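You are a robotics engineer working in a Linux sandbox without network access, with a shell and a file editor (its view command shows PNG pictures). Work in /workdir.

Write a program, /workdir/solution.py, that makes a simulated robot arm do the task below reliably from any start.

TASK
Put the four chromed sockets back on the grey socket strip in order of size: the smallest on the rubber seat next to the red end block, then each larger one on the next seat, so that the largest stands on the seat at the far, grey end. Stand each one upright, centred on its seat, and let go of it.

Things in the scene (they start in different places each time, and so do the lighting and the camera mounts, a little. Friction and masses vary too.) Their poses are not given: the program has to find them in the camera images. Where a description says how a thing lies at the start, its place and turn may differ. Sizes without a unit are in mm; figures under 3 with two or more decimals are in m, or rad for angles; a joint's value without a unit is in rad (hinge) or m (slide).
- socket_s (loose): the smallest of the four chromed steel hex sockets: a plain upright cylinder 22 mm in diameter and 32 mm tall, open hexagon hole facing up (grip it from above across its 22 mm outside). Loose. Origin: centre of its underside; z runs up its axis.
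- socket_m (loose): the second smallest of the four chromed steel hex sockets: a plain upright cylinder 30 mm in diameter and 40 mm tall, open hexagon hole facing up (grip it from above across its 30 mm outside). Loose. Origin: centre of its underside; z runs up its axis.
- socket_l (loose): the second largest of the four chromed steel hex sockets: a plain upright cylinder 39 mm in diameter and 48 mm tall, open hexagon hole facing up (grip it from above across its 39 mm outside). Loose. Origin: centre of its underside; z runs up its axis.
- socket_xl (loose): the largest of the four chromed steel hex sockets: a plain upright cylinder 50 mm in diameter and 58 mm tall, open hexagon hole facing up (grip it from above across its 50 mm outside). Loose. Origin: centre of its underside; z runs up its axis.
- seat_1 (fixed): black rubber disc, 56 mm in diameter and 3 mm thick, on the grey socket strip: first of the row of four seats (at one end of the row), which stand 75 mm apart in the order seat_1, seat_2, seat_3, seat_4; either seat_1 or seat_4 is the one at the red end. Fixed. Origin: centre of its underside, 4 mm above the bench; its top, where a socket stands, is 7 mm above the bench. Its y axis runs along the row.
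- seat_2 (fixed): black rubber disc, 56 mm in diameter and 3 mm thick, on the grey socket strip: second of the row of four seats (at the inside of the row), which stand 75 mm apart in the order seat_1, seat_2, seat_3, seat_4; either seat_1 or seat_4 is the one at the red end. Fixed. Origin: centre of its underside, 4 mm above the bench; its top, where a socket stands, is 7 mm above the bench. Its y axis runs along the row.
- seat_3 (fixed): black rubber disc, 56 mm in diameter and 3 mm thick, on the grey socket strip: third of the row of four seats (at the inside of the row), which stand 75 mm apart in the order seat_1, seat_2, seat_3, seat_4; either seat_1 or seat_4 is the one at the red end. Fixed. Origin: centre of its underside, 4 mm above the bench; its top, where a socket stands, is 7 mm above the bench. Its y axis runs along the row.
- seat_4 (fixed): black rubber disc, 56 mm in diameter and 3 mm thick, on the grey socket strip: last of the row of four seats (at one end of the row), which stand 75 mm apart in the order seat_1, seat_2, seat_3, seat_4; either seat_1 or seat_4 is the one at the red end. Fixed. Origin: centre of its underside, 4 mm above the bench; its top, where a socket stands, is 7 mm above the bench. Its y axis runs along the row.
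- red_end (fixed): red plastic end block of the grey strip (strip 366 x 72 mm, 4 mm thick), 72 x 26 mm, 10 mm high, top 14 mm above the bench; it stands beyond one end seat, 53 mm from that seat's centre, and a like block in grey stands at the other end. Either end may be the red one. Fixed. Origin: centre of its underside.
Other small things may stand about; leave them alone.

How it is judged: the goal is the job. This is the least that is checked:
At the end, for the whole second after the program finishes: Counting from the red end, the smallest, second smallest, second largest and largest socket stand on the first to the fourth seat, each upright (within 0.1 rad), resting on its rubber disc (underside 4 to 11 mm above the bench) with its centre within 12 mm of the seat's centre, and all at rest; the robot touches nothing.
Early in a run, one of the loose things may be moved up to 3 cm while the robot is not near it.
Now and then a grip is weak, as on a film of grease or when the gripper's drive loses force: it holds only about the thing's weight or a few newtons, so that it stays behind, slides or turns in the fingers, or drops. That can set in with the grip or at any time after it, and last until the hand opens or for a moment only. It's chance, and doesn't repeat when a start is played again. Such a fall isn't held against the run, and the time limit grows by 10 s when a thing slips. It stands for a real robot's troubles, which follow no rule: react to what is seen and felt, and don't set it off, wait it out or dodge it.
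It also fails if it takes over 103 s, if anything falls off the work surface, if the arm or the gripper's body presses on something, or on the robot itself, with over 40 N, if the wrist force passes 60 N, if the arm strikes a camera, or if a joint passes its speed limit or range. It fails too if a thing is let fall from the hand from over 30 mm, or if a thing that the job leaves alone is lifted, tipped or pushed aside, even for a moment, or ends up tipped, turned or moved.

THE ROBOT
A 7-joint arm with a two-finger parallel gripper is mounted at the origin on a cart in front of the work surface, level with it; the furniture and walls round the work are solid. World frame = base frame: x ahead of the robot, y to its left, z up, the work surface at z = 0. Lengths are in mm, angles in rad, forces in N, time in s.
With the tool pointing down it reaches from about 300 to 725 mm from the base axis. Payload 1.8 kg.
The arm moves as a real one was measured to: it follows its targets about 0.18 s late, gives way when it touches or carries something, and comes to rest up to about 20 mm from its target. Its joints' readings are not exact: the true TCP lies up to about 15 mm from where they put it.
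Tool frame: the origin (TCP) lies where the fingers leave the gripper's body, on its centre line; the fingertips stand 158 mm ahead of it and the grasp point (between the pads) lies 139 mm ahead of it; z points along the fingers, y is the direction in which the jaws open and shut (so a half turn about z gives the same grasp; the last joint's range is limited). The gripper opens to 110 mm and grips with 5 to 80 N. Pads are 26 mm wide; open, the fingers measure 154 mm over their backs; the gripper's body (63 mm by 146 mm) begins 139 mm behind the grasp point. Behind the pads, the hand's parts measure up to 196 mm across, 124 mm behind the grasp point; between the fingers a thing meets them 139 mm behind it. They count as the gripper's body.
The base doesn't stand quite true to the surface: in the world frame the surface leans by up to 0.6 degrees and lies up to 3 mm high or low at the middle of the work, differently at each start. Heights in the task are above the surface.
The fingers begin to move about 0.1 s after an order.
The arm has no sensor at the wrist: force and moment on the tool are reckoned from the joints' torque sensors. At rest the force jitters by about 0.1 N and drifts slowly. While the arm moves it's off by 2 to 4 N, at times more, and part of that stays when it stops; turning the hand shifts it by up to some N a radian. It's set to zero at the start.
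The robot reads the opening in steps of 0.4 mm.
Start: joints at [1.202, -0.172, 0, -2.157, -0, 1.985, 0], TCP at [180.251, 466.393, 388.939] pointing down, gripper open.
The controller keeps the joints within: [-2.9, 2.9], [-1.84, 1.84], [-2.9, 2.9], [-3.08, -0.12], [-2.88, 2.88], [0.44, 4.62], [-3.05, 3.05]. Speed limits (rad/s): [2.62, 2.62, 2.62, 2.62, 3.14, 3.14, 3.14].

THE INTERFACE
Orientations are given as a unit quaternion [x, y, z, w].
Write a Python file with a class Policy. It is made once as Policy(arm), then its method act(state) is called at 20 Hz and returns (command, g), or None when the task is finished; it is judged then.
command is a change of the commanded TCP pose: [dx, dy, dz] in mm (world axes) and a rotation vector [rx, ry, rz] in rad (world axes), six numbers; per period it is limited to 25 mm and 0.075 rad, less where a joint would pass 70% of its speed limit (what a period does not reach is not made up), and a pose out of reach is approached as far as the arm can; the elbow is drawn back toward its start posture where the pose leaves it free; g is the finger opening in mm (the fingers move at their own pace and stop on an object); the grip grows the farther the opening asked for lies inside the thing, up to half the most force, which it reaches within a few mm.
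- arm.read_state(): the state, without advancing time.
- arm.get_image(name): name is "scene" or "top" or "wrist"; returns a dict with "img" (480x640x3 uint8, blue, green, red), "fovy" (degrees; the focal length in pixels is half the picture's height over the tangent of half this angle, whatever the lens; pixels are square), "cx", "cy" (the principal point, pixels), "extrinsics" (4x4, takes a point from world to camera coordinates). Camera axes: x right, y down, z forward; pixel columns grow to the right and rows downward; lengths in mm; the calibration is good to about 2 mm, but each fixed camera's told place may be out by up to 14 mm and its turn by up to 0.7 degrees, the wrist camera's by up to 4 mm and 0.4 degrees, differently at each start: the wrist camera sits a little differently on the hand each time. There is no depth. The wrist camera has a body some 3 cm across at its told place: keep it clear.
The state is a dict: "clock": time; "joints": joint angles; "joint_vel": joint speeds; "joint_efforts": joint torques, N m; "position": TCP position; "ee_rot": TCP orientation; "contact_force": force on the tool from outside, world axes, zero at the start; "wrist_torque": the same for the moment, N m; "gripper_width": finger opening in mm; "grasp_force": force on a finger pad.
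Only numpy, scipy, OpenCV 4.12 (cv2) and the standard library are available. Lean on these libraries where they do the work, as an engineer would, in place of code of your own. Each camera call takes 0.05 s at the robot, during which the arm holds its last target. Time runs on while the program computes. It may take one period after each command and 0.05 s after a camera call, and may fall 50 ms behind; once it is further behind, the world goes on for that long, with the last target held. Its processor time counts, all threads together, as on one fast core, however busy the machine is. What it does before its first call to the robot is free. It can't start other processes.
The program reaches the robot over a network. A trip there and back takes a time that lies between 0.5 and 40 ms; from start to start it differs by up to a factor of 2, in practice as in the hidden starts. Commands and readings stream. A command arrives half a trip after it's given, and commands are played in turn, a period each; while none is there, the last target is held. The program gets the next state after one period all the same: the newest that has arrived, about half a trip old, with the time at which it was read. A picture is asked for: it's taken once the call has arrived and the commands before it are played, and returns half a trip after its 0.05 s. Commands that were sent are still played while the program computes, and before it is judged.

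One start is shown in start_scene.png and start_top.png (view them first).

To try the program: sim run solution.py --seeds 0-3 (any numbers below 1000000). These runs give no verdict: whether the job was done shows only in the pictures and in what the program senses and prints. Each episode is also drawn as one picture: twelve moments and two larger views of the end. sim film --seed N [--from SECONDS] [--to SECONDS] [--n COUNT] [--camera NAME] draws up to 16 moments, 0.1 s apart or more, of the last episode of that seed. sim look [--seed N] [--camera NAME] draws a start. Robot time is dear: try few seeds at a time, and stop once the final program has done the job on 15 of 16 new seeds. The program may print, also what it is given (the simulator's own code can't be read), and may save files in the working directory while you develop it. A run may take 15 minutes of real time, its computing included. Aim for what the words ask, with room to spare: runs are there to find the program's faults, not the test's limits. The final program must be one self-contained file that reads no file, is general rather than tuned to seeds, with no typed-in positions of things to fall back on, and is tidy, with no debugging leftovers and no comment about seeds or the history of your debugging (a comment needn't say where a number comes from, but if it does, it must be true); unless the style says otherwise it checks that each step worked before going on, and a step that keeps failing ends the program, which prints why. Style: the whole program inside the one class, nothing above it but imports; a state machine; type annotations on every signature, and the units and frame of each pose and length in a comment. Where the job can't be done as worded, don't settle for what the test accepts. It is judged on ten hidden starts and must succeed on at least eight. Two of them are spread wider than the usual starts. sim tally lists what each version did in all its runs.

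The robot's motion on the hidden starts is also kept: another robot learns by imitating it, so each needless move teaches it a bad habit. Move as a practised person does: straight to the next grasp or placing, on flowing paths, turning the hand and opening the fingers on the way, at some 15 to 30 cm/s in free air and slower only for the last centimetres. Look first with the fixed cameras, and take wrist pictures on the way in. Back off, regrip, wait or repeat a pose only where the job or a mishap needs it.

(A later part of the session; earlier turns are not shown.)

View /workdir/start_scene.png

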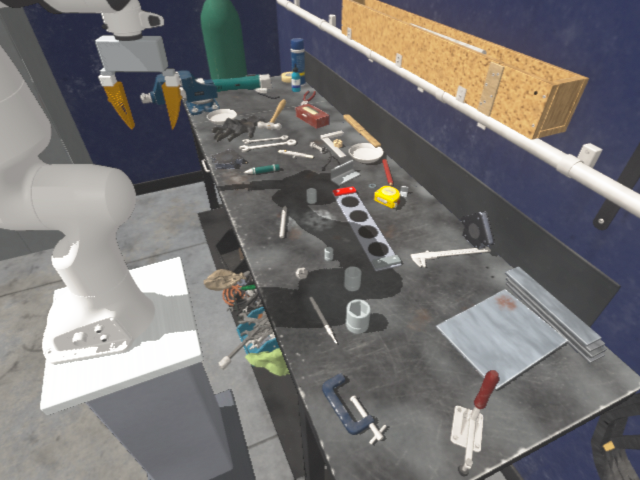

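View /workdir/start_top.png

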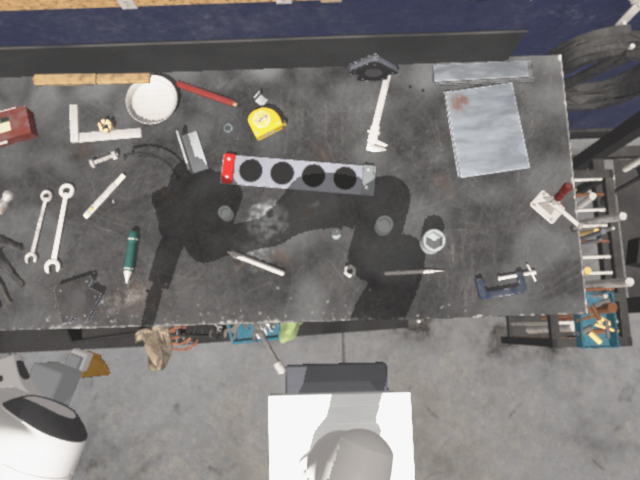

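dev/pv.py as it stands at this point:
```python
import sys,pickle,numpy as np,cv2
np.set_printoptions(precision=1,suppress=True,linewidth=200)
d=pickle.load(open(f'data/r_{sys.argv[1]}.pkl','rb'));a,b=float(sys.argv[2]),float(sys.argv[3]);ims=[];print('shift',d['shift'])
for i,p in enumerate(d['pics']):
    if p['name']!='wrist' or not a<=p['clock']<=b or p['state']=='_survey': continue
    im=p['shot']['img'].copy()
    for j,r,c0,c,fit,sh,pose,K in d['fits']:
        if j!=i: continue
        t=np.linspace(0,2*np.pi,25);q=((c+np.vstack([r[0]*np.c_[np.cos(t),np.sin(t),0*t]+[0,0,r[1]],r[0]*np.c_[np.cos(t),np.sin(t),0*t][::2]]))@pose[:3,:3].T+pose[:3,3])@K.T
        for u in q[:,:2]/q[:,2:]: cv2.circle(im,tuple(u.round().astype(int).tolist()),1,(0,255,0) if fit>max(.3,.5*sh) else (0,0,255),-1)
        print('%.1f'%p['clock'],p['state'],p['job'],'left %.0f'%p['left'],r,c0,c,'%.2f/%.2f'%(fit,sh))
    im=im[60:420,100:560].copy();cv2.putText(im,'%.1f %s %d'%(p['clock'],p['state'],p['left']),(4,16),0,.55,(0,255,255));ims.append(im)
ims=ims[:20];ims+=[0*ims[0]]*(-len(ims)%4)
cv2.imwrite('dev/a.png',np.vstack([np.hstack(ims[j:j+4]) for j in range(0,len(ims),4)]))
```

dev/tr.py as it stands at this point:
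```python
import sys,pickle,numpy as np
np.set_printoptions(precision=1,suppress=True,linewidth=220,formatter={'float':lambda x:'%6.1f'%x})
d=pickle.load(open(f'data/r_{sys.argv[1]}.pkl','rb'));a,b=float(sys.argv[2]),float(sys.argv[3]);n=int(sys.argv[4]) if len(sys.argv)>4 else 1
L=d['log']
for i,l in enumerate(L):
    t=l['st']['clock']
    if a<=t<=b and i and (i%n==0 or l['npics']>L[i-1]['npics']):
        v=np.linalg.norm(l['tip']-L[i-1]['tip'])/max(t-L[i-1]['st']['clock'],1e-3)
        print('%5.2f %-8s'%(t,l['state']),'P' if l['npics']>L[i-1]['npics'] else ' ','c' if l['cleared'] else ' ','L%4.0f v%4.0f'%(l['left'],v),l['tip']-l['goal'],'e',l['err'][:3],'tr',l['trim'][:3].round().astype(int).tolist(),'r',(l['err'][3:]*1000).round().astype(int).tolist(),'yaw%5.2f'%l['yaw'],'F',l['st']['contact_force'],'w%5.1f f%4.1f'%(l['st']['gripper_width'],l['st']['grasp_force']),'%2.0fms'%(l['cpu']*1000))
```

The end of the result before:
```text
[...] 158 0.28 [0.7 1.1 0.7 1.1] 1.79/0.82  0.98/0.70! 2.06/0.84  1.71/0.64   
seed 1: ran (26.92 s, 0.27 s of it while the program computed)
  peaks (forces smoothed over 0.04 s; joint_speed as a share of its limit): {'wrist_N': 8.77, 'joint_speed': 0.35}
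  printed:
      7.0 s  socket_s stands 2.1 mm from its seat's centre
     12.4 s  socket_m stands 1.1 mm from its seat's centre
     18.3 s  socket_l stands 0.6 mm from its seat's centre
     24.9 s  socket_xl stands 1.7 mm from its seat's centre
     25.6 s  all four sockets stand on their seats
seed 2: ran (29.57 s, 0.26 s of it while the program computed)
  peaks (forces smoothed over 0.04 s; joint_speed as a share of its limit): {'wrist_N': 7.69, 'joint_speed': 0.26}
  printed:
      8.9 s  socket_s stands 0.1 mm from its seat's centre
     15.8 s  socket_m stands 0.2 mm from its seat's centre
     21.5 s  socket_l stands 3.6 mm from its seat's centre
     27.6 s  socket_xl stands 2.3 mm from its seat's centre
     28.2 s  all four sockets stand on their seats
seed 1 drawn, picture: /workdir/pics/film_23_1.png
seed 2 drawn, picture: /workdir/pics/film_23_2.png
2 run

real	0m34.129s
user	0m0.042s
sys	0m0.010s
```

```bash
cd /workdir; python3 dev/pv.py 2 9 30;  python3 dev/tr.py 2 15.5 28 2
```

View /workdir/dev/a.png

View /workdir/pics/film_23_2.png

```text
shift [1.  0.9 1.8]
10.7 _reach 1 left 142 (15.0, 40.0) [ 485.2 -375.9    6.1] [ 485.5 -376.3    6.1] 0.40/0.42
11.2 _reach 1 left 50 (15.0, 40.0) [ 483.5 -376.5    4.3] [ 483.7 -376.3    4.1] 0.57/0.85
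12.4 _carry 1 left 457 (15.0, 40.0) [   2.5    0.2 -177.1] [   1.7   -0.3 -179. ] 0.46/0.59
12.4 _carry 1 left 457 (27.6, 3.0) [585.2  71.6   6.9] [585.2  71.6   6.9] 0.00/0.00
14.1 _carry 1 left 60 (15.0, 40.0) [   1.7   -0.  -179. ] [   1.4   -0.4 -180.5] 0.43/0.59
14.1 _carry 1 left 60 (27.6, 3.0) [594.7  68.6  10.5] [594.1  68.1   9.9] 0.56/1.00
15.8 _reach 2 left 312 (15.0, 40.0) [595.1  68.5  14.7] [595.1  68.5  14.2] 0.71/1.00
16.4 _reach 2 left 150 (19.5, 48.0) [517.1 300.    6. ] [517.6 299.8   5.8] 0.64/1.00
16.9 _reach 2 left 56 (19.5, 48.0) [518.1 302.1   6.5] [517.7 302.3   6.4] 0.58/0.94
18.6 _carry 2 left 347 (19.5, 48.0) [  -1.2    0.  -178.6] [  -0.8    0.2 -178.7] 0.31/0.60
18.6 _carry 2 left 347 (27.6, 3.0) [569.3  -9.5  11. ] [569.3  -9.5  11. ] 0.00/0.00
19.8 _carry 2 left 59 (19.5, 48.0) [  -1.    -0.5 -178.7] [  -1.    -0.4 -178.9] 0.28/0.62
19.8 _carry 2 left 59 (19.5, 48.0) [  -0.8    0.2 -178.7] [  -1.2    0.4 -179.1] 0.30/0.60
19.8 _carry 2 left 59 (27.6, 3.0) [576.4  -4.4  10.4] [576.3  -5.3  10. ] 0.56/0.83
21.5 _reach 3 left 386 (19.5, 48.0) [578.   -5.9  14.2] [577.5  -5.7  12.8] 0.46/1.00
21.5 _reach 3 left 386 (19.5, 48.0) [578.   -5.2  14.2] [577.4  -5.7  12.6] 0.53/1.00
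22.4 _reach 3 left 143 (25.0, 58.0) [390.8 207.1   4.7] [390.6 206.9   4.9] 0.39/0.41
22.9 _reach 3 left 54 (25.0, 58.0) [390.6 208.8   5.1] [390.3 209.    5.1] 0.73/0.94
24.5 _carry 3 left 382 (25.0, 58.0) [  -0.2   -0.2 -183. ] [   0.1   -0.2 -182.2] 0.40/0.61
24.5 _carry 3 left 382 (27.6, 3.0) [564.6 -80.1  10. ] [564.6 -80.1  10. ] 0.00/0.00
25.9 _carry 3 left 55 (25.0, 58.0) [   0.1    0.1 -182.2] [  -0.2   -0.1 -183. ] 0.39/0.63
25.9 _carry 3 left 55 (27.6, 3.0) [557.4 -77.8  10.2] [557.5 -78.6   9.9] 0.54/0.71
27.6 _leave 3 left 40 (25.0, 58.0) [558.3 -78.2  13.7] [557.6 -78.7  11.5] 0.73/1.00
15.51 _reach       L 353 v   7 [  88.3 -205.1    5.4] e [  -0.6    0.7    0.0] tr [0, -1, -1] r [1, 0, -2] yaw 0.21 F [  -2.0   -0.1    1.4] w 47.2 f 0.0  1ms
15.61 _reach       L 336 v   5 [  88.4 -205.7    5.5] e [  -0.6    1.2    1.0] tr [0, -1, -1] r [2, 0, -1] yaw 0.20 F [  -2.0   -0.1    1.0] w 48.0 f 0.0  1ms
15.71 _reach       L 312 v  26 [  88.7 -205.6    7.2] e [  -1.0    1.2    3.8] tr [0, -1, -1] r [2, 2, -1] yaw 0.20 F [  -2.0   -1.6   -0.3] w 48.0 f 0.0  1ms
15.76 _reach   P   L 298 v  56 [  88.3 -205.3    9.9] e [  -0.6    0.9    5.3] tr [0, -1, -1] r [1, 0, 0] yaw 0.20 F [  -2.5   -0.8   -2.1] w 48.0 f 0.0 21ms
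15.88 _reach       L 285 v 128 [  87.7 -204.0   25.9] e [  -0.4    0.5    6.6] tr [0, -1, 0] r [0, -6, 0] yaw 0.20 F [  -1.3   -0.5   -0.6] w 48.0 f 0.0  0ms
15.98 _reach       L 258 v 183 [  89.2 -202.3   44.1] e [  -2.5    0.3    2.6] tr [-1, -1, 0] r [0, -1, -2] yaw 0.20 F [  -0.8   -1.9    0.6] w 48.0 f 0.0  0ms
16.08 _reach       L 231 v 187 [  87.2 -197.9   61.8] e [  -2.8    1.1    0.5] tr [-1, -1, -1] r [1, 2, -3] yaw 0.20 F [  -0.7   -3.1   -0.5] w 51.0 f 0.0  0ms
16.18 _reach       L 204 v 208 [  81.9 -186.5   77.5] e [  -2.8    2.1   -0.8] tr [-1, 0, -1] r [3, 3, 1] yaw 0.20 F [   0.9   -2.8    1.1] w 65.0 f 0.0  1ms
16.28 _reach       L 177 v 244 [  74.6 -166.9   87.6] e [  -3.6    1.3   -2.1] tr [-1, -1, -1] r [4, 7, 1] yaw 0.20 F [   0.0   -3.9    0.3] w 66.9 f 0.0  1ms
16.38 _reach       L 150 v 275 [  64.2 -142.4   91.5] e [  -2.7   -0.9   -1.7] tr [-1, -1, -1] r [2, 7, -1] yaw 0.20 F [  -2.1   -2.9   -0.4] w 66.9 f 0.0  0ms
16.43 _reach   P   L 136 v 274 [  45.5 -157.3   92.6] e [  -1.7   -1.4   -1.0] tr [-1, -1, -1] r [2, 6, -2] yaw 0.21 F [  -1.4    0.4    0.1] w 66.9 f 0.0 24ms
16.57 _reach       L 123 v 261 [  29.9 -126.2   92.4] e [   0.3   -0.9    0.7] tr [-1, -1, -1] r [2, 1, -2] yaw 0.21 F [  -3.2    0.9    0.3] w 66.9 f 0.0  1ms
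16.67 _reach       L  97 v 169 [  21.6 -109.0   92.5] e [   1.0   -0.0    1.0] tr [-1, -1, -1] r [2, 0, -4] yaw 0.22 F [  -0.7   -2.6   -1.4] w 66.9 f 0.0  0ms
16.77 _reach       L  75 v 191 [  15.3  -92.4   92.8] e [   0.5    3.3    0.6] tr [-1, 0, -1] r [0, -1, -1] yaw 0.22 F [  -1.7   -4.9   -0.1] w 66.9 f 0.0  1ms
16.87 _reach       L  56 v 258 [   8.1  -69.2   92.5] e [   1.5    5.7   -1.3] tr [-1, 0, -1] r [1, 1, 3] yaw 0.22 F [  -2.0   -3.7    0.1] w 66.9 f 0.0  1ms
16.92 _reach   P   L  48 v 276 [   4.8  -58.4   90.7] e [   2.2    5.6   -2.9] tr [-1, 0, -1] r [3, 2, 3] yaw 0.22 F [  -1.7   -3.3    2.6] w 66.9 f 0.0 23ms
17.05 _reach       L  43 v 263 [  -0.6  -25.8   78.6] e [   3.0    0.8   -5.1] tr [-1, 0, -1] r [2, 5, -1] yaw 0.22 F [  -2.3   -0.2    1.0] w 66.9 f 0.0  1ms
17.15 _reach     c L  28 v 168 [  -2.3  -13.9   64.5] e [   3.1   -0.1   -1.3] tr [-1, 0, -1] r [1, -1, -4] yaw 0.22 F [  -3.3   -0.8   -1.3] w 66.9 f 0.0  1ms
17.25 _reach     c L  16 v 133 [  -1.0   -9.4   51.4] e [   1.3    1.9    1.9] tr [-1, 0, -1] r [0, -3, -1] yaw 0.23 F [  -1.0   -3.1   -0.6] w 66.9 f 0.0  1ms
17.35 _reach     c L   7 v 120 [   0.2   -6.4   39.7] e [  -0.2    2.5    2.0] tr [-1, 1, -1] r [0, -2, 1] yaw 0.23 F [  -2.1   -1.5    0.8] w 66.9 f 0.0  0ms
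17.45 _reach     c L   1 v 114 [  -0.2   -2.6   28.8] e [   0.2    0.7    0.6] tr [-1, 1, -1] r [0, -3, 1] yaw 0.23 F [  -0.6   -1.0   -1.8] w 66.9 f 0.0  0ms
17.55 _reach     c L  -0 v 105 [  -0.8    0.6   18.5] e [   0.8   -1.4   -0.3] tr [-1, 0, -1] r [0, -3, 0] yaw 0.23 F [  -2.2   -1.5   -0.4] w 66.9 f 0.0  1ms
17.65 _reach     c L  -0 v  88 [  -0.7    1.4    9.3] e [   0.7   -1.7    0.3] tr [-1, 0, -1] r [0, -3, -1] yaw 0.23 F [  -0.9   -1.1   -0.5] w 66.9 f 0.0  0ms
17.75 _reach     c L  -0 v  59 [  -0.0   -0.0    2.8] e [   0.0   -0.1    1.6] tr [-1, 0, -1] r [0, -4, 2] yaw 0.23 F [  -1.1   -1.1   -1.3] w 66.9 f 0.0  0ms
17.85 _reach     c L  -0 v  22 [   0.7   -1.3   -0.0] e [  -0.7    1.2    1.9] tr [-1, 1, 0] r [1, -4, 4] yaw 0.23 F [  -1.9   -2.1    0.0] w 66.9 f 0.0  0ms
17.95 _grip      c L  -0 v   9 [   0.8   -0.9   -0.2] e [  -0.8    0.9    1.0] tr [-1, 1, 0] r [2, -3, 3] yaw 0.23 F [  -2.3   -2.3    0.1] w 66.9 f 0.0  0ms
18.05 _grip      c L  -0 v  12 [   0.2    0.3   -0.3] e [  -0.2   -0.3    0.5] tr [-1, 1, 0] r [2, -2, 1] yaw 0.23 F [  -1.3   -2.0    0.6] w 63.9 f 0.0  0ms
18.15 _carry       L 411 v   1 [ -60.8  305.5   -7.4] e [  -0.0   -0.4    0.5] tr [-1, 0, 0] r [4, -2, 0] yaw 0.23 F [  -1.0   -2.8    1.7] w 35.9 f40.0  1ms
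18.25 _carry       L 402 v   0 [ -60.7  305.3   -7.4] e [  -0.1   -0.2    0.5] tr [-1, 0, 0] r [5, -1, -1] yaw 0.23 F [  -1.3   -0.9    3.8] w 35.9 f40.0  0ms
18.35 _carry       L 385 v   5 [ -60.4  305.1   -7.2] e [  -0.3   -0.1    1.1] tr [-1, 0, 0] r [5, 0, 0] yaw 0.24 F [  -1.2   -1.0   -1.4] w 35.9 f40.0  1ms
18.45 _carry       L 361 v  33 [ -59.6  305.4   -5.1] e [  -1.2   -0.3    3.6] tr [-1, 0, 0] r [1, 1, 3] yaw 0.24 F [  -1.8   -1.4   -2.5] w 35.9 f40.0  0ms
18.55 _carry   P   L 334 v  97 [ -59.3  303.4    2.3] e [  -1.1    0.1    5.9] tr [-1, 1, 0] r [-1, -1, 2] yaw 0.24 F [  -2.0   -1.0   -6.6] w 35.9 f40.0 26ms
18.73 _carry       L 307 v 209 [ -57.4  297.4   33.3] e [  -1.8   -0.3    2.7] tr [-1, 0, 0] r [3, -1, 3] yaw 0.24 F [  -0.9   -1.5   -2.7] w 35.9 f40.0  0ms
18.82 _carry       L 280 v 182 [ -54.2  290.4   50.6] e [  -3.3   -1.9   -3.0] tr [-1, 0, 0] r [1, 6, 3] yaw 0.25 F [  -1.6    0.2   -1.5] w 35.9 f40.0  0ms
18.93 _carry       L 253 v 188 [ -50.9  275.9   60.7] e [  -3.4   -3.6   -5.6] tr [-2, 0, 0] r [0, 9, 0] yaw 0.25 F [  -1.1    1.4   -1.3] w 35.9 f40.0  1ms
19.02 _carry       L 226 v 249 [ -47.6  253.1   63.0] e [  -2.3   -2.3   -4.0] tr [-2, 0, -1] r [1, 7, 0] yaw 0.25 F [  -2.1   -0.8   -2.9] w 35.9 f40.0  0ms
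19.12 _carry       L 199 v 281 [ -44.8  225.6   61.7] e [  -0.4    0.9   -0.9] tr [-2, 0, 0] r [4, -1, 1] yaw 0.25 F [  -1.6   -1.8   -3.1] w 35.9 f40.0  2ms
19.23 _carry       L 172 v 269 [ -40.4  198.7   60.8] e [   0.3    2.3    0.7] tr [-2, 0, 0] r [4, -5, 2] yaw 0.25 F [  -0.6   -1.5   -2.9] w 35.9 f40.0  1ms
19.32 _carry       L 145 v 254 [ -34.7  173.7   61.4] e [  -0.2    1.2    0.4] tr [-2, 0, 0] r [2, -3, 2] yaw 0.25 F [   0.3   -0.8   -3.4] w 35.9 f40.0  1ms
19.43 _carry       L 119 v 255 [ -29.7  148.8   62.5] e [   0.1   -0.3   -0.5] tr [-2, 0, 0] r [2, -2, 2] yaw 0.25 F [  -0.6   -1.1   -3.6] w 35.9 f40.0  1ms
19.52 _carry       L  97 v 263 [ -25.1  123.1   63.1] e [   0.8   -0.9   -1.1] tr [-1, 0, -1] r [1, -2, 1] yaw 0.25 F [  -2.9   -1.7   -2.9] w 35.9 f40.0  1ms
19.62 _carry       L  76 v 264 [ -20.4   97.0   63.1] e [   1.1   -0.6   -1.1] tr [-1, 0, -1] r [1, -2, 2] yaw 0.25 F [  -1.5   -1.4   -3.3] w 35.9 f40.0  1ms
19.73 _carry       L  59 v 248 [ -16.4   72.0   63.2] e [   2.0    0.2   -1.4] tr [-1, 0, -1] r [0, -1, 2] yaw 0.25 F [  -0.8   -2.7   -2.7] w 35.9 f40.0  1ms
19.77 _carry   P   L  51 v 234 [ -13.9   64.2   64.2] e [   2.8    0.4   -1.6] tr [-1, 0, -1] r [0, -1, 3] yaw 0.25 F [   0.0   -1.8   -2.2] w 35.9 f40.0 30ms
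19.91 _carry       L  43 v 201 [ -10.1   37.7   62.5] e [   4.4   -0.2   -2.0] tr [-1, 0, -1] r [0, -1, 3] yaw 0.25 F [  -0.8   -1.8   -3.9] w 35.9 f40.0  1ms
20.01 _carry       L  30 v 118 [  -7.0   25.0   59.6] e [   3.9   -1.1   -1.7] tr [-1, 0, -1] r [0, -1, 4] yaw 0.25 F [  -1.5   -2.5   -3.2] w 35.9 f40.0  1ms
20.11 _carry       L  20 v 111 [  -3.4   16.6   53.8] e [   2.0   -2.9   -2.0] tr [-1, 0, -1] r [0, 2, 2] yaw 0.25 F [  -2.6   -1.9   -2.4] w 35.9 f40.0  1ms
20.21 _carry       L  13 v 126 [  -1.2    9.3   44.3] e [   0.6   -2.3   -2.1] tr [-1, 0, -1] r [0, 3, 1] yaw 0.25 F [  -1.5   -1.4   -2.7] w 35.9 f40.0  1ms
20.31 _carry     c L   7 v 127 [  -0.4    3.3   33.0] e [   0.2   -0.1   -1.3] tr [-1, 0, -1] r [1, 0, 2] yaw 0.25 F [  -1.6   -2.0   -2.5] w 35.9 f40.0  1ms
20.41 _carry     c L   4 v 108 [   0.0    0.1   22.1] e [  -0.1    1.3    0.2] tr [-1, 0, -1] r [2, -2, 2] yaw 0.25 F [  -1.6   -2.9   -3.9] w 35.9 f40.0  2ms
20.51 _carry     c L   0 v  79 [   0.0   -0.4   13.5] e [  -0.1    1.0    1.4] tr [-1, 0, -1] r [3, -2, 2] yaw 0.25 F [  -1.2   -2.6   -3.7] w 35.9 f40.0  1ms
20.61 _carry     c L  -3 v  49 [  -0.1    0.0    7.9] e [   0.1    0.2    1.5] tr [-1, 0, -1] r [3, -3, 1] yaw 0.25 F [  -1.4   -1.4   -3.4] w 35.9 f40.0  1ms
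20.71 _carry     c L  -7 v  32 [   0.1    0.3    4.4] e [  -0.1   -0.2    0.5] tr [-1, 0, -1] r [3, -2, 1] yaw 0.25 F [  -0.9   -1.7   -3.2] w 35.9 f40.0  1ms
20.81 _carry     c L -10 v  30 [   0.5    0.2    1.4] e [  -0.5   -0.1   -0.4] tr [-1, 0, -1] r [3, -1, 1] yaw 0.25 F [  -1.4   -2.3   -3.0] w 35.9 f40.0  1ms
20.91 _release     L   0 v  31 [   0.6   -0.3    0.0] e [  -0.6    0.3    0.0] tr [-1, 0, -1] r [2, 0, 2] yaw 0.25 F [  -3.5    0.6   11.3] w 35.9 f40.0  1ms
21.01 _release     L   0 v   0 [   0.9   -0.1    0.1] e [  -0.9    0.1   -0.1] tr [-1, 0, -1] r [1, 1, 2] yaw 0.25 F [  -4.7   -1.4    5.9] w 35.9 f40.0  1ms
21.11 _reach       L 437 v   2 [ 188.3 -208.3    0.9] e [  -0.9    0.0   -0.1] tr [-1, 0, -1] r [1, 1, 2] yaw 0.25 F [  -0.8   -0.5   -0.2] w 49.9 f 0.0  1ms
21.21 _reach       L 427 v   4 [ 188.3 -208.0    0.9] e [  -0.9   -0.3   -0.1] tr [-1, 0, -1] r [1, 1, 2] yaw 0.25 F [  -2.1   -1.2    0.0] w 56.3 f 0.0  1ms
21.31 _reach       L 410 v   4 [ 188.3 -207.6    0.9] e [  -0.9   -0.7    0.8] tr [-1, 0, -1] r [0, 1, 1] yaw 0.25 F [  -1.6   -0.6   -0.7] w 57.1 f 0.0  1ms
21.41 _reach       L 386 v  27 [ 188.4 -207.5    2.7] e [  -1.0   -0.8    3.5] tr [-1, 0, 0] r [-1, 2, 1] yaw 0.24 F [  -1.1   -1.2   -2.5] w 57.1 f 0.0  2ms
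21.46 _reach   P   L 372 v  57 [ 187.7 -207.5    5.4] e [  -0.4   -0.8    5.0] tr [-1, 0, 0] r [-1, 0, 2] yaw 0.23 F [  -1.6   -1.7   -1.8] w 57.1 f 0.0 27ms
21.59 _reach       L 359 v 133 [ 186.9 -207.0   23.1] e [   0.1   -0.8    6.0] tr [-1, 0, 0] r [-2, -6, -3] yaw 0.23 F [  -0.9   -1.8   -2.2] w 57.1 f 0.0  1ms
21.69 _reach       L 332 v 180 [ 188.5 -206.3   41.3] e [  -2.1   -0.9    1.6] tr [-1, 0, 0] r [-3, 0, -6] yaw 0.23 F [  -0.8   -1.9    0.3] w 57.1 f 0.0  1ms
21.79 _reach       L 305 v 184 [ 186.1 -204.3   59.0] e [  -2.1   -0.2    0.3] tr [-1, 0, 0] r [-3, 1, -3] yaw 0.23 F [  -0.2   -3.2   -1.4] w 57.1 f 0.0  1ms
21.89 _reach       L 278 v 204 [ 179.6 -196.8   76.2] e [  -2.8    0.3    0.0] tr [-2, 0, 0] r [-4, -1, 0] yaw 0.23 F [   1.0   -4.6    0.1] w 71.1 f 0.0  1ms
21.99 _reach       L 251 v 229 [ 169.3 -182.4   89.1] e [  -4.7   -0.6   -1.1] tr [-2, 0, 0] r [-6, 3, 0] yaw 0.23 F [   0.5   -3.4   -0.3] w 77.1 f 0.0  2ms
22.09 _reach       L 224 v 264 [ 153.7 -163.6   96.0] e [  -4.4   -2.3   -1.8] tr [-2, -1, -1] r [-6, 5, -1] yaw 0.23 F [   0.3   -1.2    0.7] w 77.9 f 0.0  0ms
22.19 _reach       L 197 v 284 [ 133.7 -143.9   98.5] e [  -1.4   -3.1   -1.4] tr [-2, -1, -1] r [-4, 0, -2] yaw 0.23 F [  -1.4    0.3   -0.3] w 77.9 f 0.0  0ms
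22.29 _reach       L 170 v 273 [ 113.4 -125.1   99.4] e [   1.3   -2.5   -1.1] tr [-2, -1, -1] r [-2, -5, -2] yaw 0.23 F [  -2.0   -1.8    0.1] w 77.9 f 0.0  0ms
22.39 _reach       L 143 v 248 [  95.6 -107.1  100.1] e [   1.2   -0.5   -1.4] tr [-2, -1, -1] r [1, -5, -3] yaw 0.23 F [  -0.2   -4.1   -0.1] w 77.9 f 0.0  0ms
22.44 _reach   P   L 129 v 246 [  86.4 -102.0  101.8] e [   0.6    0.4   -1.5] tr [-2, -1, -1] r [3, -3, -3] yaw 0.23 F [  -2.5   -4.7   -0.5] w 77.9 f 0.0 23ms
22.57 _reach       L 116 v 263 [  64.4  -77.6  102.0] e [   0.4    0.7   -1.5] tr [-2, -1, -1] r [4, -1, -3] yaw 0.23 F [  -1.9   -3.0   -1.2] w 77.9 f 0.0  1ms
22.67 _reach       L  91 v 199 [  49.4  -61.6  102.2] e [   1.7    0.1   -1.8] tr [-2, -1, -1] r [3, 0, -6] yaw 0.23 F [  -1.5   -2.4   -0.6] w 77.9 f 0.0  1ms
22.77 _reach       L  70 v 197 [  36.7  -47.0  101.4] e [   1.2    1.3   -2.2] tr [-2, -1, -1] r [1, 2, -2] yaw 0.23 F [  -2.1   -3.2    0.9] w 77.9 f 0.0  0ms
22.87 _reach       L  54 v 217 [  24.1  -30.3   97.3] e [  -0.1    1.5   -2.8] tr [-2, -1, -1] r [0, 5, -2] yaw 0.23 F [  -0.1   -2.1    1.1] w 77.9 f 0.0  0ms
22.92 _reach   P c L  45 v 216 [  18.5  -24.4   92.7] e [  -0.4    0.8   -3.1] tr [-2, -1, -1] r [0, 8, -3] yaw 0.23 F [  -1.6   -0.9    2.5] w 77.9 f 0.0 24ms
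23.05 _reach     c L  37 v 190 [   5.7  -11.0   75.3] e [   1.7    0.4   -3.0] tr [-2, -1, -1] r [1, 10, -6] yaw 0.23 F [  -3.9   -1.4    0.4] w 77.9 f 0.0  0ms
23.15 _reach     c L  23 v 121 [   0.5   -9.1   63.0] e [   3.1    3.1   -1.3] tr [-1, 0, -1] r [3, 2, -6] yaw 0.23 F [  -2.7   -2.7    1.1] w 77.9 f 0.0  1ms
23.25 _reach     c L  12 v 117 [   1.2   -7.3   51.9] e [   0.5    4.0   -1.7] tr [-2, 0, -2] r [-1, 3, -1] yaw 0.23 F [  -1.5   -1.3    1.2] w 77.9 f 0.0  1ms
23.35 _reach     c L   4 v 134 [   1.9   -4.2   39.2] e [  -1.2    2.5   -2.0] tr [-2, 0, -2] r [-3, 4, 2] yaw 0.23 F [  -1.5   -0.9    0.5] w 77.9 f 0.0  0ms
23.45 _reach     c L   0 v 139 [   0.3   -2.2   25.6] e [   0.1    1.4   -0.7] tr [-2, 0, -2] r [1, 0, 1] yaw 0.23 F [  -1.9   -3.0    0.3] w 77.9 f 0.0  1ms
23.55 _reach     c L  -0 v 116 [  -1.1   -0.6   13.4] e [   1.3    0.3    1.0] tr [-1, 0, -2] r [2, -3, 0] yaw 0.23 F [  -1.7   -1.1    0.3] w 77.9 f 0.0  0ms
23.65 _reach     c L  -0 v  74 [  -1.3    0.1    5.0] e [   1.3   -0.3    2.2] tr [-1, 0, -1] r [0, -6, 0] yaw 0.23 F [  -1.6   -1.2   -1.3] w 77.9 f 0.0  0ms
23.75 _reach     c L  -0 v  36 [  -0.4   -0.8    0.7] e [   0.4    0.7    2.4] tr [-1, 0, -1] r [0, -6, -1] yaw 0.23 F [  -2.1   -2.1   -0.2] w 77.9 f 0.0  0ms
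23.85 _grip      c L  -0 v   6 [   0.3   -1.4   -0.1] e [  -0.3    1.3    1.4] tr [-1, 0, -1] r [1, -4, -1] yaw 0.23 F [  -2.3   -3.3    1.9] w 77.9 f 0.0  1ms
23.95 _grip      c L  -0 v  15 [   0.3   -0.1    0.0] e [  -0.3    0.1    0.5] tr [-1, 0, -1] r [0, -3, -1] yaw 0.23 F [  -1.4   -1.6    1.8] w 77.9 f 0.0  0ms
24.05 _grip      c L  -0 v   8 [  -0.3    0.9    0.0] e [   0.3   -0.9    0.2] tr [-1, 0, -1] r [0, -3, -3] yaw 0.23 F [  -1.6   -1.1    1.3] w 60.9 f 0.0  1ms
24.15 _carry       L 442 v   1 [-169.6  284.0   -6.9] e [   0.3   -1.0    0.1] tr [-1, 0, -1] r [0, -3, -4] yaw 0.23 F [  -1.6   -1.0    1.9] w 47.2 f40.0  1ms
24.25 _carry       L 429 v   2 [-169.6  284.0   -6.8] e [   0.2   -1.0    0.1] tr [-1, 0, -1] r [0, -3, -4] yaw 0.24 F [  -1.1   -1.1   -1.7] w 47.2 f40.0  1ms
24.35 _carry       L 408 v  19 [-168.8  283.7   -5.9] e [  -0.6   -0.6    1.6] tr [-1, 0, -1] r [-1, -1, -2] yaw 0.28 F [  -1.4   -2.4   -4.1] w 47.2 f40.0  1ms
24.45 _carry       L 382 v  66 [-168.0  282.8   -1.0] e [  -1.3    0.3    3.8] tr [-2, 0, -1] r [0, 0, 3] yaw 0.32 F [  -0.8   -1.9   -6.3] w 47.2 f40.0  1ms
24.50 _carry   P   L 368 v 104 [-167.1  280.0    4.1] e [  -0.9    0.8    4.5] tr [-2, 0, 0] r [3, -2, 2] yaw 0.34 F [  -1.3   -1.8   -7.1] w 47.2 f40.0 25ms
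24.63 _carry       L 355 v 182 [-165.0  278.2   28.1] e [  -1.8    0.5    2.8] tr [-2, 0, -1] r [8, -3, -2] yaw 0.35 F [  -2.0   -2.0   -4.2] w 47.2 f40.0  1ms
24.73 _carry       L 328 v 204 [-159.3  275.9   48.5] e [  -5.5   -0.5   -3.0] tr [-2, 0, -1] r [4, 10, 4] yaw 0.36 F [  -2.9   -1.2   -3.9] w 47.2 f40.0  0ms
24.83 _carry       L 301 v 170 [-154.5  267.6   63.0] e [  -4.9   -1.2   -6.4] tr [-2, 0, -2] r [0, 17, 3] yaw 0.37 F [  -1.9   -0.0   -2.1] w 47.2 f40.0  0ms
24.93 _carry       L 274 v 182 [-149.3  252.4   70.0] e [  -0.8   -1.6   -6.3] tr [-2, 0, -2] r [-4, 14, 3] yaw 0.37 F [  -2.8   -1.2   -3.1] w 47.2 f40.0  0ms
25.03 _carry       L 247 v 219 [-140.0  233.9   71.5] e [   1.7   -2.6   -4.2] tr [-2, 0, -2] r [-8, 10, 6] yaw 0.37 F [  -2.1   -0.7   -5.7] w 47.2 f40.0  1ms
25.13 _carry       L 220 v 257 [-127.2  212.3   71.5] e [   1.8   -2.7   -2.6] tr [-2, 0, -2] r [-6, 10, 4] yaw 0.37 F [  -1.0   -2.0   -4.4] w 47.2 f40.0  1ms
25.23 _carry       L 193 v 262 [-113.5  190.0   71.4] e [   1.6   -2.9   -1.8] tr [-2, -1, -2] r [-4, 9, 3] yaw 0.37 F [  -1.4   -1.3   -4.2] w 47.2 f40.0  1ms
25.33 _carry       L 166 v 265 [ -99.5  167.7   71.6] e [   1.2   -3.5   -1.7] tr [-2, -1, -2] r [-4, 7, 3] yaw 0.37 F [  -0.9   -1.0   -4.6] w 47.2 f40.0  0ms
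25.43 _carry       L 139 v 273 [ -85.1  144.7   71.7] e [   0.7   -3.5   -1.7] tr [-2, -1, -2] r [-4, 7, 2] yaw 0.37 F [  -2.3   -0.9   -4.0] w 47.2 f40.0  1ms
25.53 _carry       L 114 v 276 [ -71.2  121.0   71.6] e [   0.6   -2.9   -1.6] tr [-2, -1, -2] r [-2, 7, 1] yaw 0.37 F [  -1.1   -2.4   -3.4] w 47.2 f40.0  1ms
25.63 _carry       L  92 v 277 [ -57.9   96.7   71.5] e [   1.0   -1.7   -1.5] tr [-2, -1, -2] r [2, 5, 0] yaw 0.37 F [  -1.3   -1.4   -5.2] w 47.2 f40.0  1ms
25.73 _carry       L  72 v 260 [ -44.8   73.5   71.4] e [   1.3   -0.8   -1.4] tr [-2, -1, -3] r [4, 4, 1] yaw 0.37 F [  -1.7   -0.6   -3.6] w 47.2 f40.0  0ms
25.83 _carry       L  55 v 237 [ -32.1   53.0   70.9] e [   1.0   -1.1   -1.3] tr [-2, -1, -3] r [2, 3, 2] yaw 0.37 F [  -1.2   -1.7   -3.8] w 47.2 f40.0  1ms
25.88 _carry   P   L  47 v 230 [ -25.1   49.8   69.6] e [   0.7   -1.1   -1.3] tr [-2, -1, -3] r [1, 3, 2] yaw 0.37 F [  -1.2   -2.6   -2.9] w 47.2 f40.0 28ms
26.01 _carry       L  40 v 207 [ -11.7   28.1   65.3] e [  -0.2   -0.3   -1.7] tr [-1, -1, -3] r [2, 4, 2] yaw 0.37 F [   0.8   -1.7   -1.8] w 47.2 f40.0  1ms
26.11 _carry     c L  28 v 122 [  -6.8   17.0   58.6] e [   1.1    0.3   -0.4] tr [-1, -1, -3] r [3, -3, 4] yaw 0.37 F [   0.1   -4.0   -4.0] w 47.2 f40.0  1ms
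26.21 _carry     c L  18 v 110 [  -3.7   11.2   50.0] e [   1.2   -0.9    0.0] tr [-1, -1, -3] r [1, -5, 2] yaw 0.37 F [  -0.8   -1.9   -3.3] w 47.2 f40.0  1ms
26.31 _carry     c L  11 v 115 [  -1.0    6.0   40.1] e [   0.0   -0.4   -0.4] tr [-1, -1, -3] r [0, -1, 1] yaw 0.37 F [  -1.9   -2.6   -7.0] w 47.2 f40.0  1ms
26.41 _carry     c L   7 v 108 [  -0.2    1.0   30.2] e [  -0.2    1.7   -0.8] tr [-1, -1, -3] r [2, -3, 1] yaw 0.37 F [  -1.6   -1.7   -4.7] w 47.2 f40.0  1ms
26.51 _carry     c L   3 v  91 [  -0.1   -1.4   21.0] e [  -0.0    2.7   -0.6] tr [-1, -1, -3] r [3, -4, 1] yaw 0.37 F [  -1.0   -3.4   -5.3] w 47.2 f40.0  1ms
26.61 _carry     c L  -0 v  73 [   0.2   -1.0   13.3] e [  -0.2    1.6    0.1] tr [-1, -1, -3] r [2, -4, 1] yaw 0.37 F [  -2.2   -4.5   -5.0] w 47.2 f40.0  1ms
26.71 _carry     c L  -4 v  53 [   0.3    0.4    7.7] e [  -0.3   -0.2    0.4] tr [-1, -1, -3] r [2, -4, -1] yaw 0.37 F [  -1.9   -4.0   -4.3] w 47.2 f40.0  2ms
26.81 _carry     c L  -7 v  36 [   0.5    0.9    3.8] e [  -0.5   -0.8    0.1] tr [-1, -1, -3] r [2, -3, -2] yaw 0.37 F [  -2.0   -2.6   -3.1] w 47.2 f40.0  1ms
26.91 _carry     c L -11 v  33 [   0.5    0.0    0.6] e [  -0.5    0.0   -0.6] tr [-1, -1, -3] r [2, -2, 0] yaw 0.37 F [  -1.8   -2.8   -3.0] w 47.2 f40.0  1ms
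27.01 _release     L   0 v  12 [   0.9   -0.3    0.0] e [  -0.9    0.3    0.0] tr [-1, -1, -3] r [0, -1, 2] yaw 0.37 F [  -4.7   -3.5    2.2] w 47.2 f40.0  2ms
27.11 _release     L   0 v   2 [   0.8   -0.4   -0.1] e [  -0.8    0.4    0.1] tr [-1, -1, -3] r [-1, -1, 2] yaw 0.37 F [  -4.9   -3.1    5.6] w 47.2 f40.0  1ms
27.21 _leave     c L  83 v   5 [   0.9   -0.2  -85.3] e [  -0.9    0.2    0.0] tr [-1, -1, -3] r [-2, -1, 3] yaw 0.37 F [  -1.3   -2.3   -0.0] w 61.2 f 0.0  1ms
27.31 _leave     c L  74 v   8 [   1.0    0.6  -85.4] e [  -1.0   -0.6    0.1] tr [-2, -1, -3] r [-3, -1, 2] yaw 0.37 F [  -2.5   -2.4    0.3] w 67.3 f 0.0  0ms
27.41 _leave     c L  57 v   3 [   1.0    1.1  -85.4] e [  -1.0   -1.1    1.1] tr [-2, -1, -3] r [-3, -1, 1] yaw 0.37 F [  -2.1   -2.6    0.1] w 68.0 f 0.0  1ms
27.51 _leave     c L  40 v  24 [   0.9    0.4  -83.9] e [  -0.9   -0.4    4.1] tr [-2, -1, -2] r [-1, -1, -3] yaw 0.37 F [  -2.0   -2.2   -0.3] w 68.0 f 0.0  1ms
27.56 _leave   P c L  32 v  52 [   0.1    0.1  -81.5] e [  -0.1   -0.1    5.9] tr [-2, -1, -2] r [0, -3, -5] yaw 0.37 F [  -1.5   -3.0   -2.2] w 68.0 f 0.0 25ms
27.69 _leave     c L  25 v 119 [  -1.1    0.5  -65.7] e [   1.1   -0.5    6.9] tr [-2, -1, -2] r [-1, -8, -4] yaw 0.37 F [  -0.3   -0.3   -1.3] w 68.0 f 0.0  1ms
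27.79 _leave     c L  13 v 149 [   1.0    0.9  -50.5] e [  -1.0   -0.9    2.5] tr [-2, -1, -2] r [-3, -2, -3] yaw 0.37 F [  -0.6   -1.1   -0.5] w 68.0 f 0.0  1ms
27.89 _leave     c L   5 v 126 [   1.1    0.9  -37.3] e [  -1.1   -0.9    0.2] tr [-2, -1, -2] r [-2, 1, -4] yaw 0.37 F [  -1.4   -2.6    0.6] w 68.0 f 0.0  1ms
27.99 _leave     c L   1 v 106 [  -0.2    0.8  -26.3] e [   0.2   -0.8    0.5] tr [-2, -1, -2] r [-2, 0, -4] yaw 0.37 F [  -0.1   -1.5   -0.9] w 68.0 f 0.0  1ms
```

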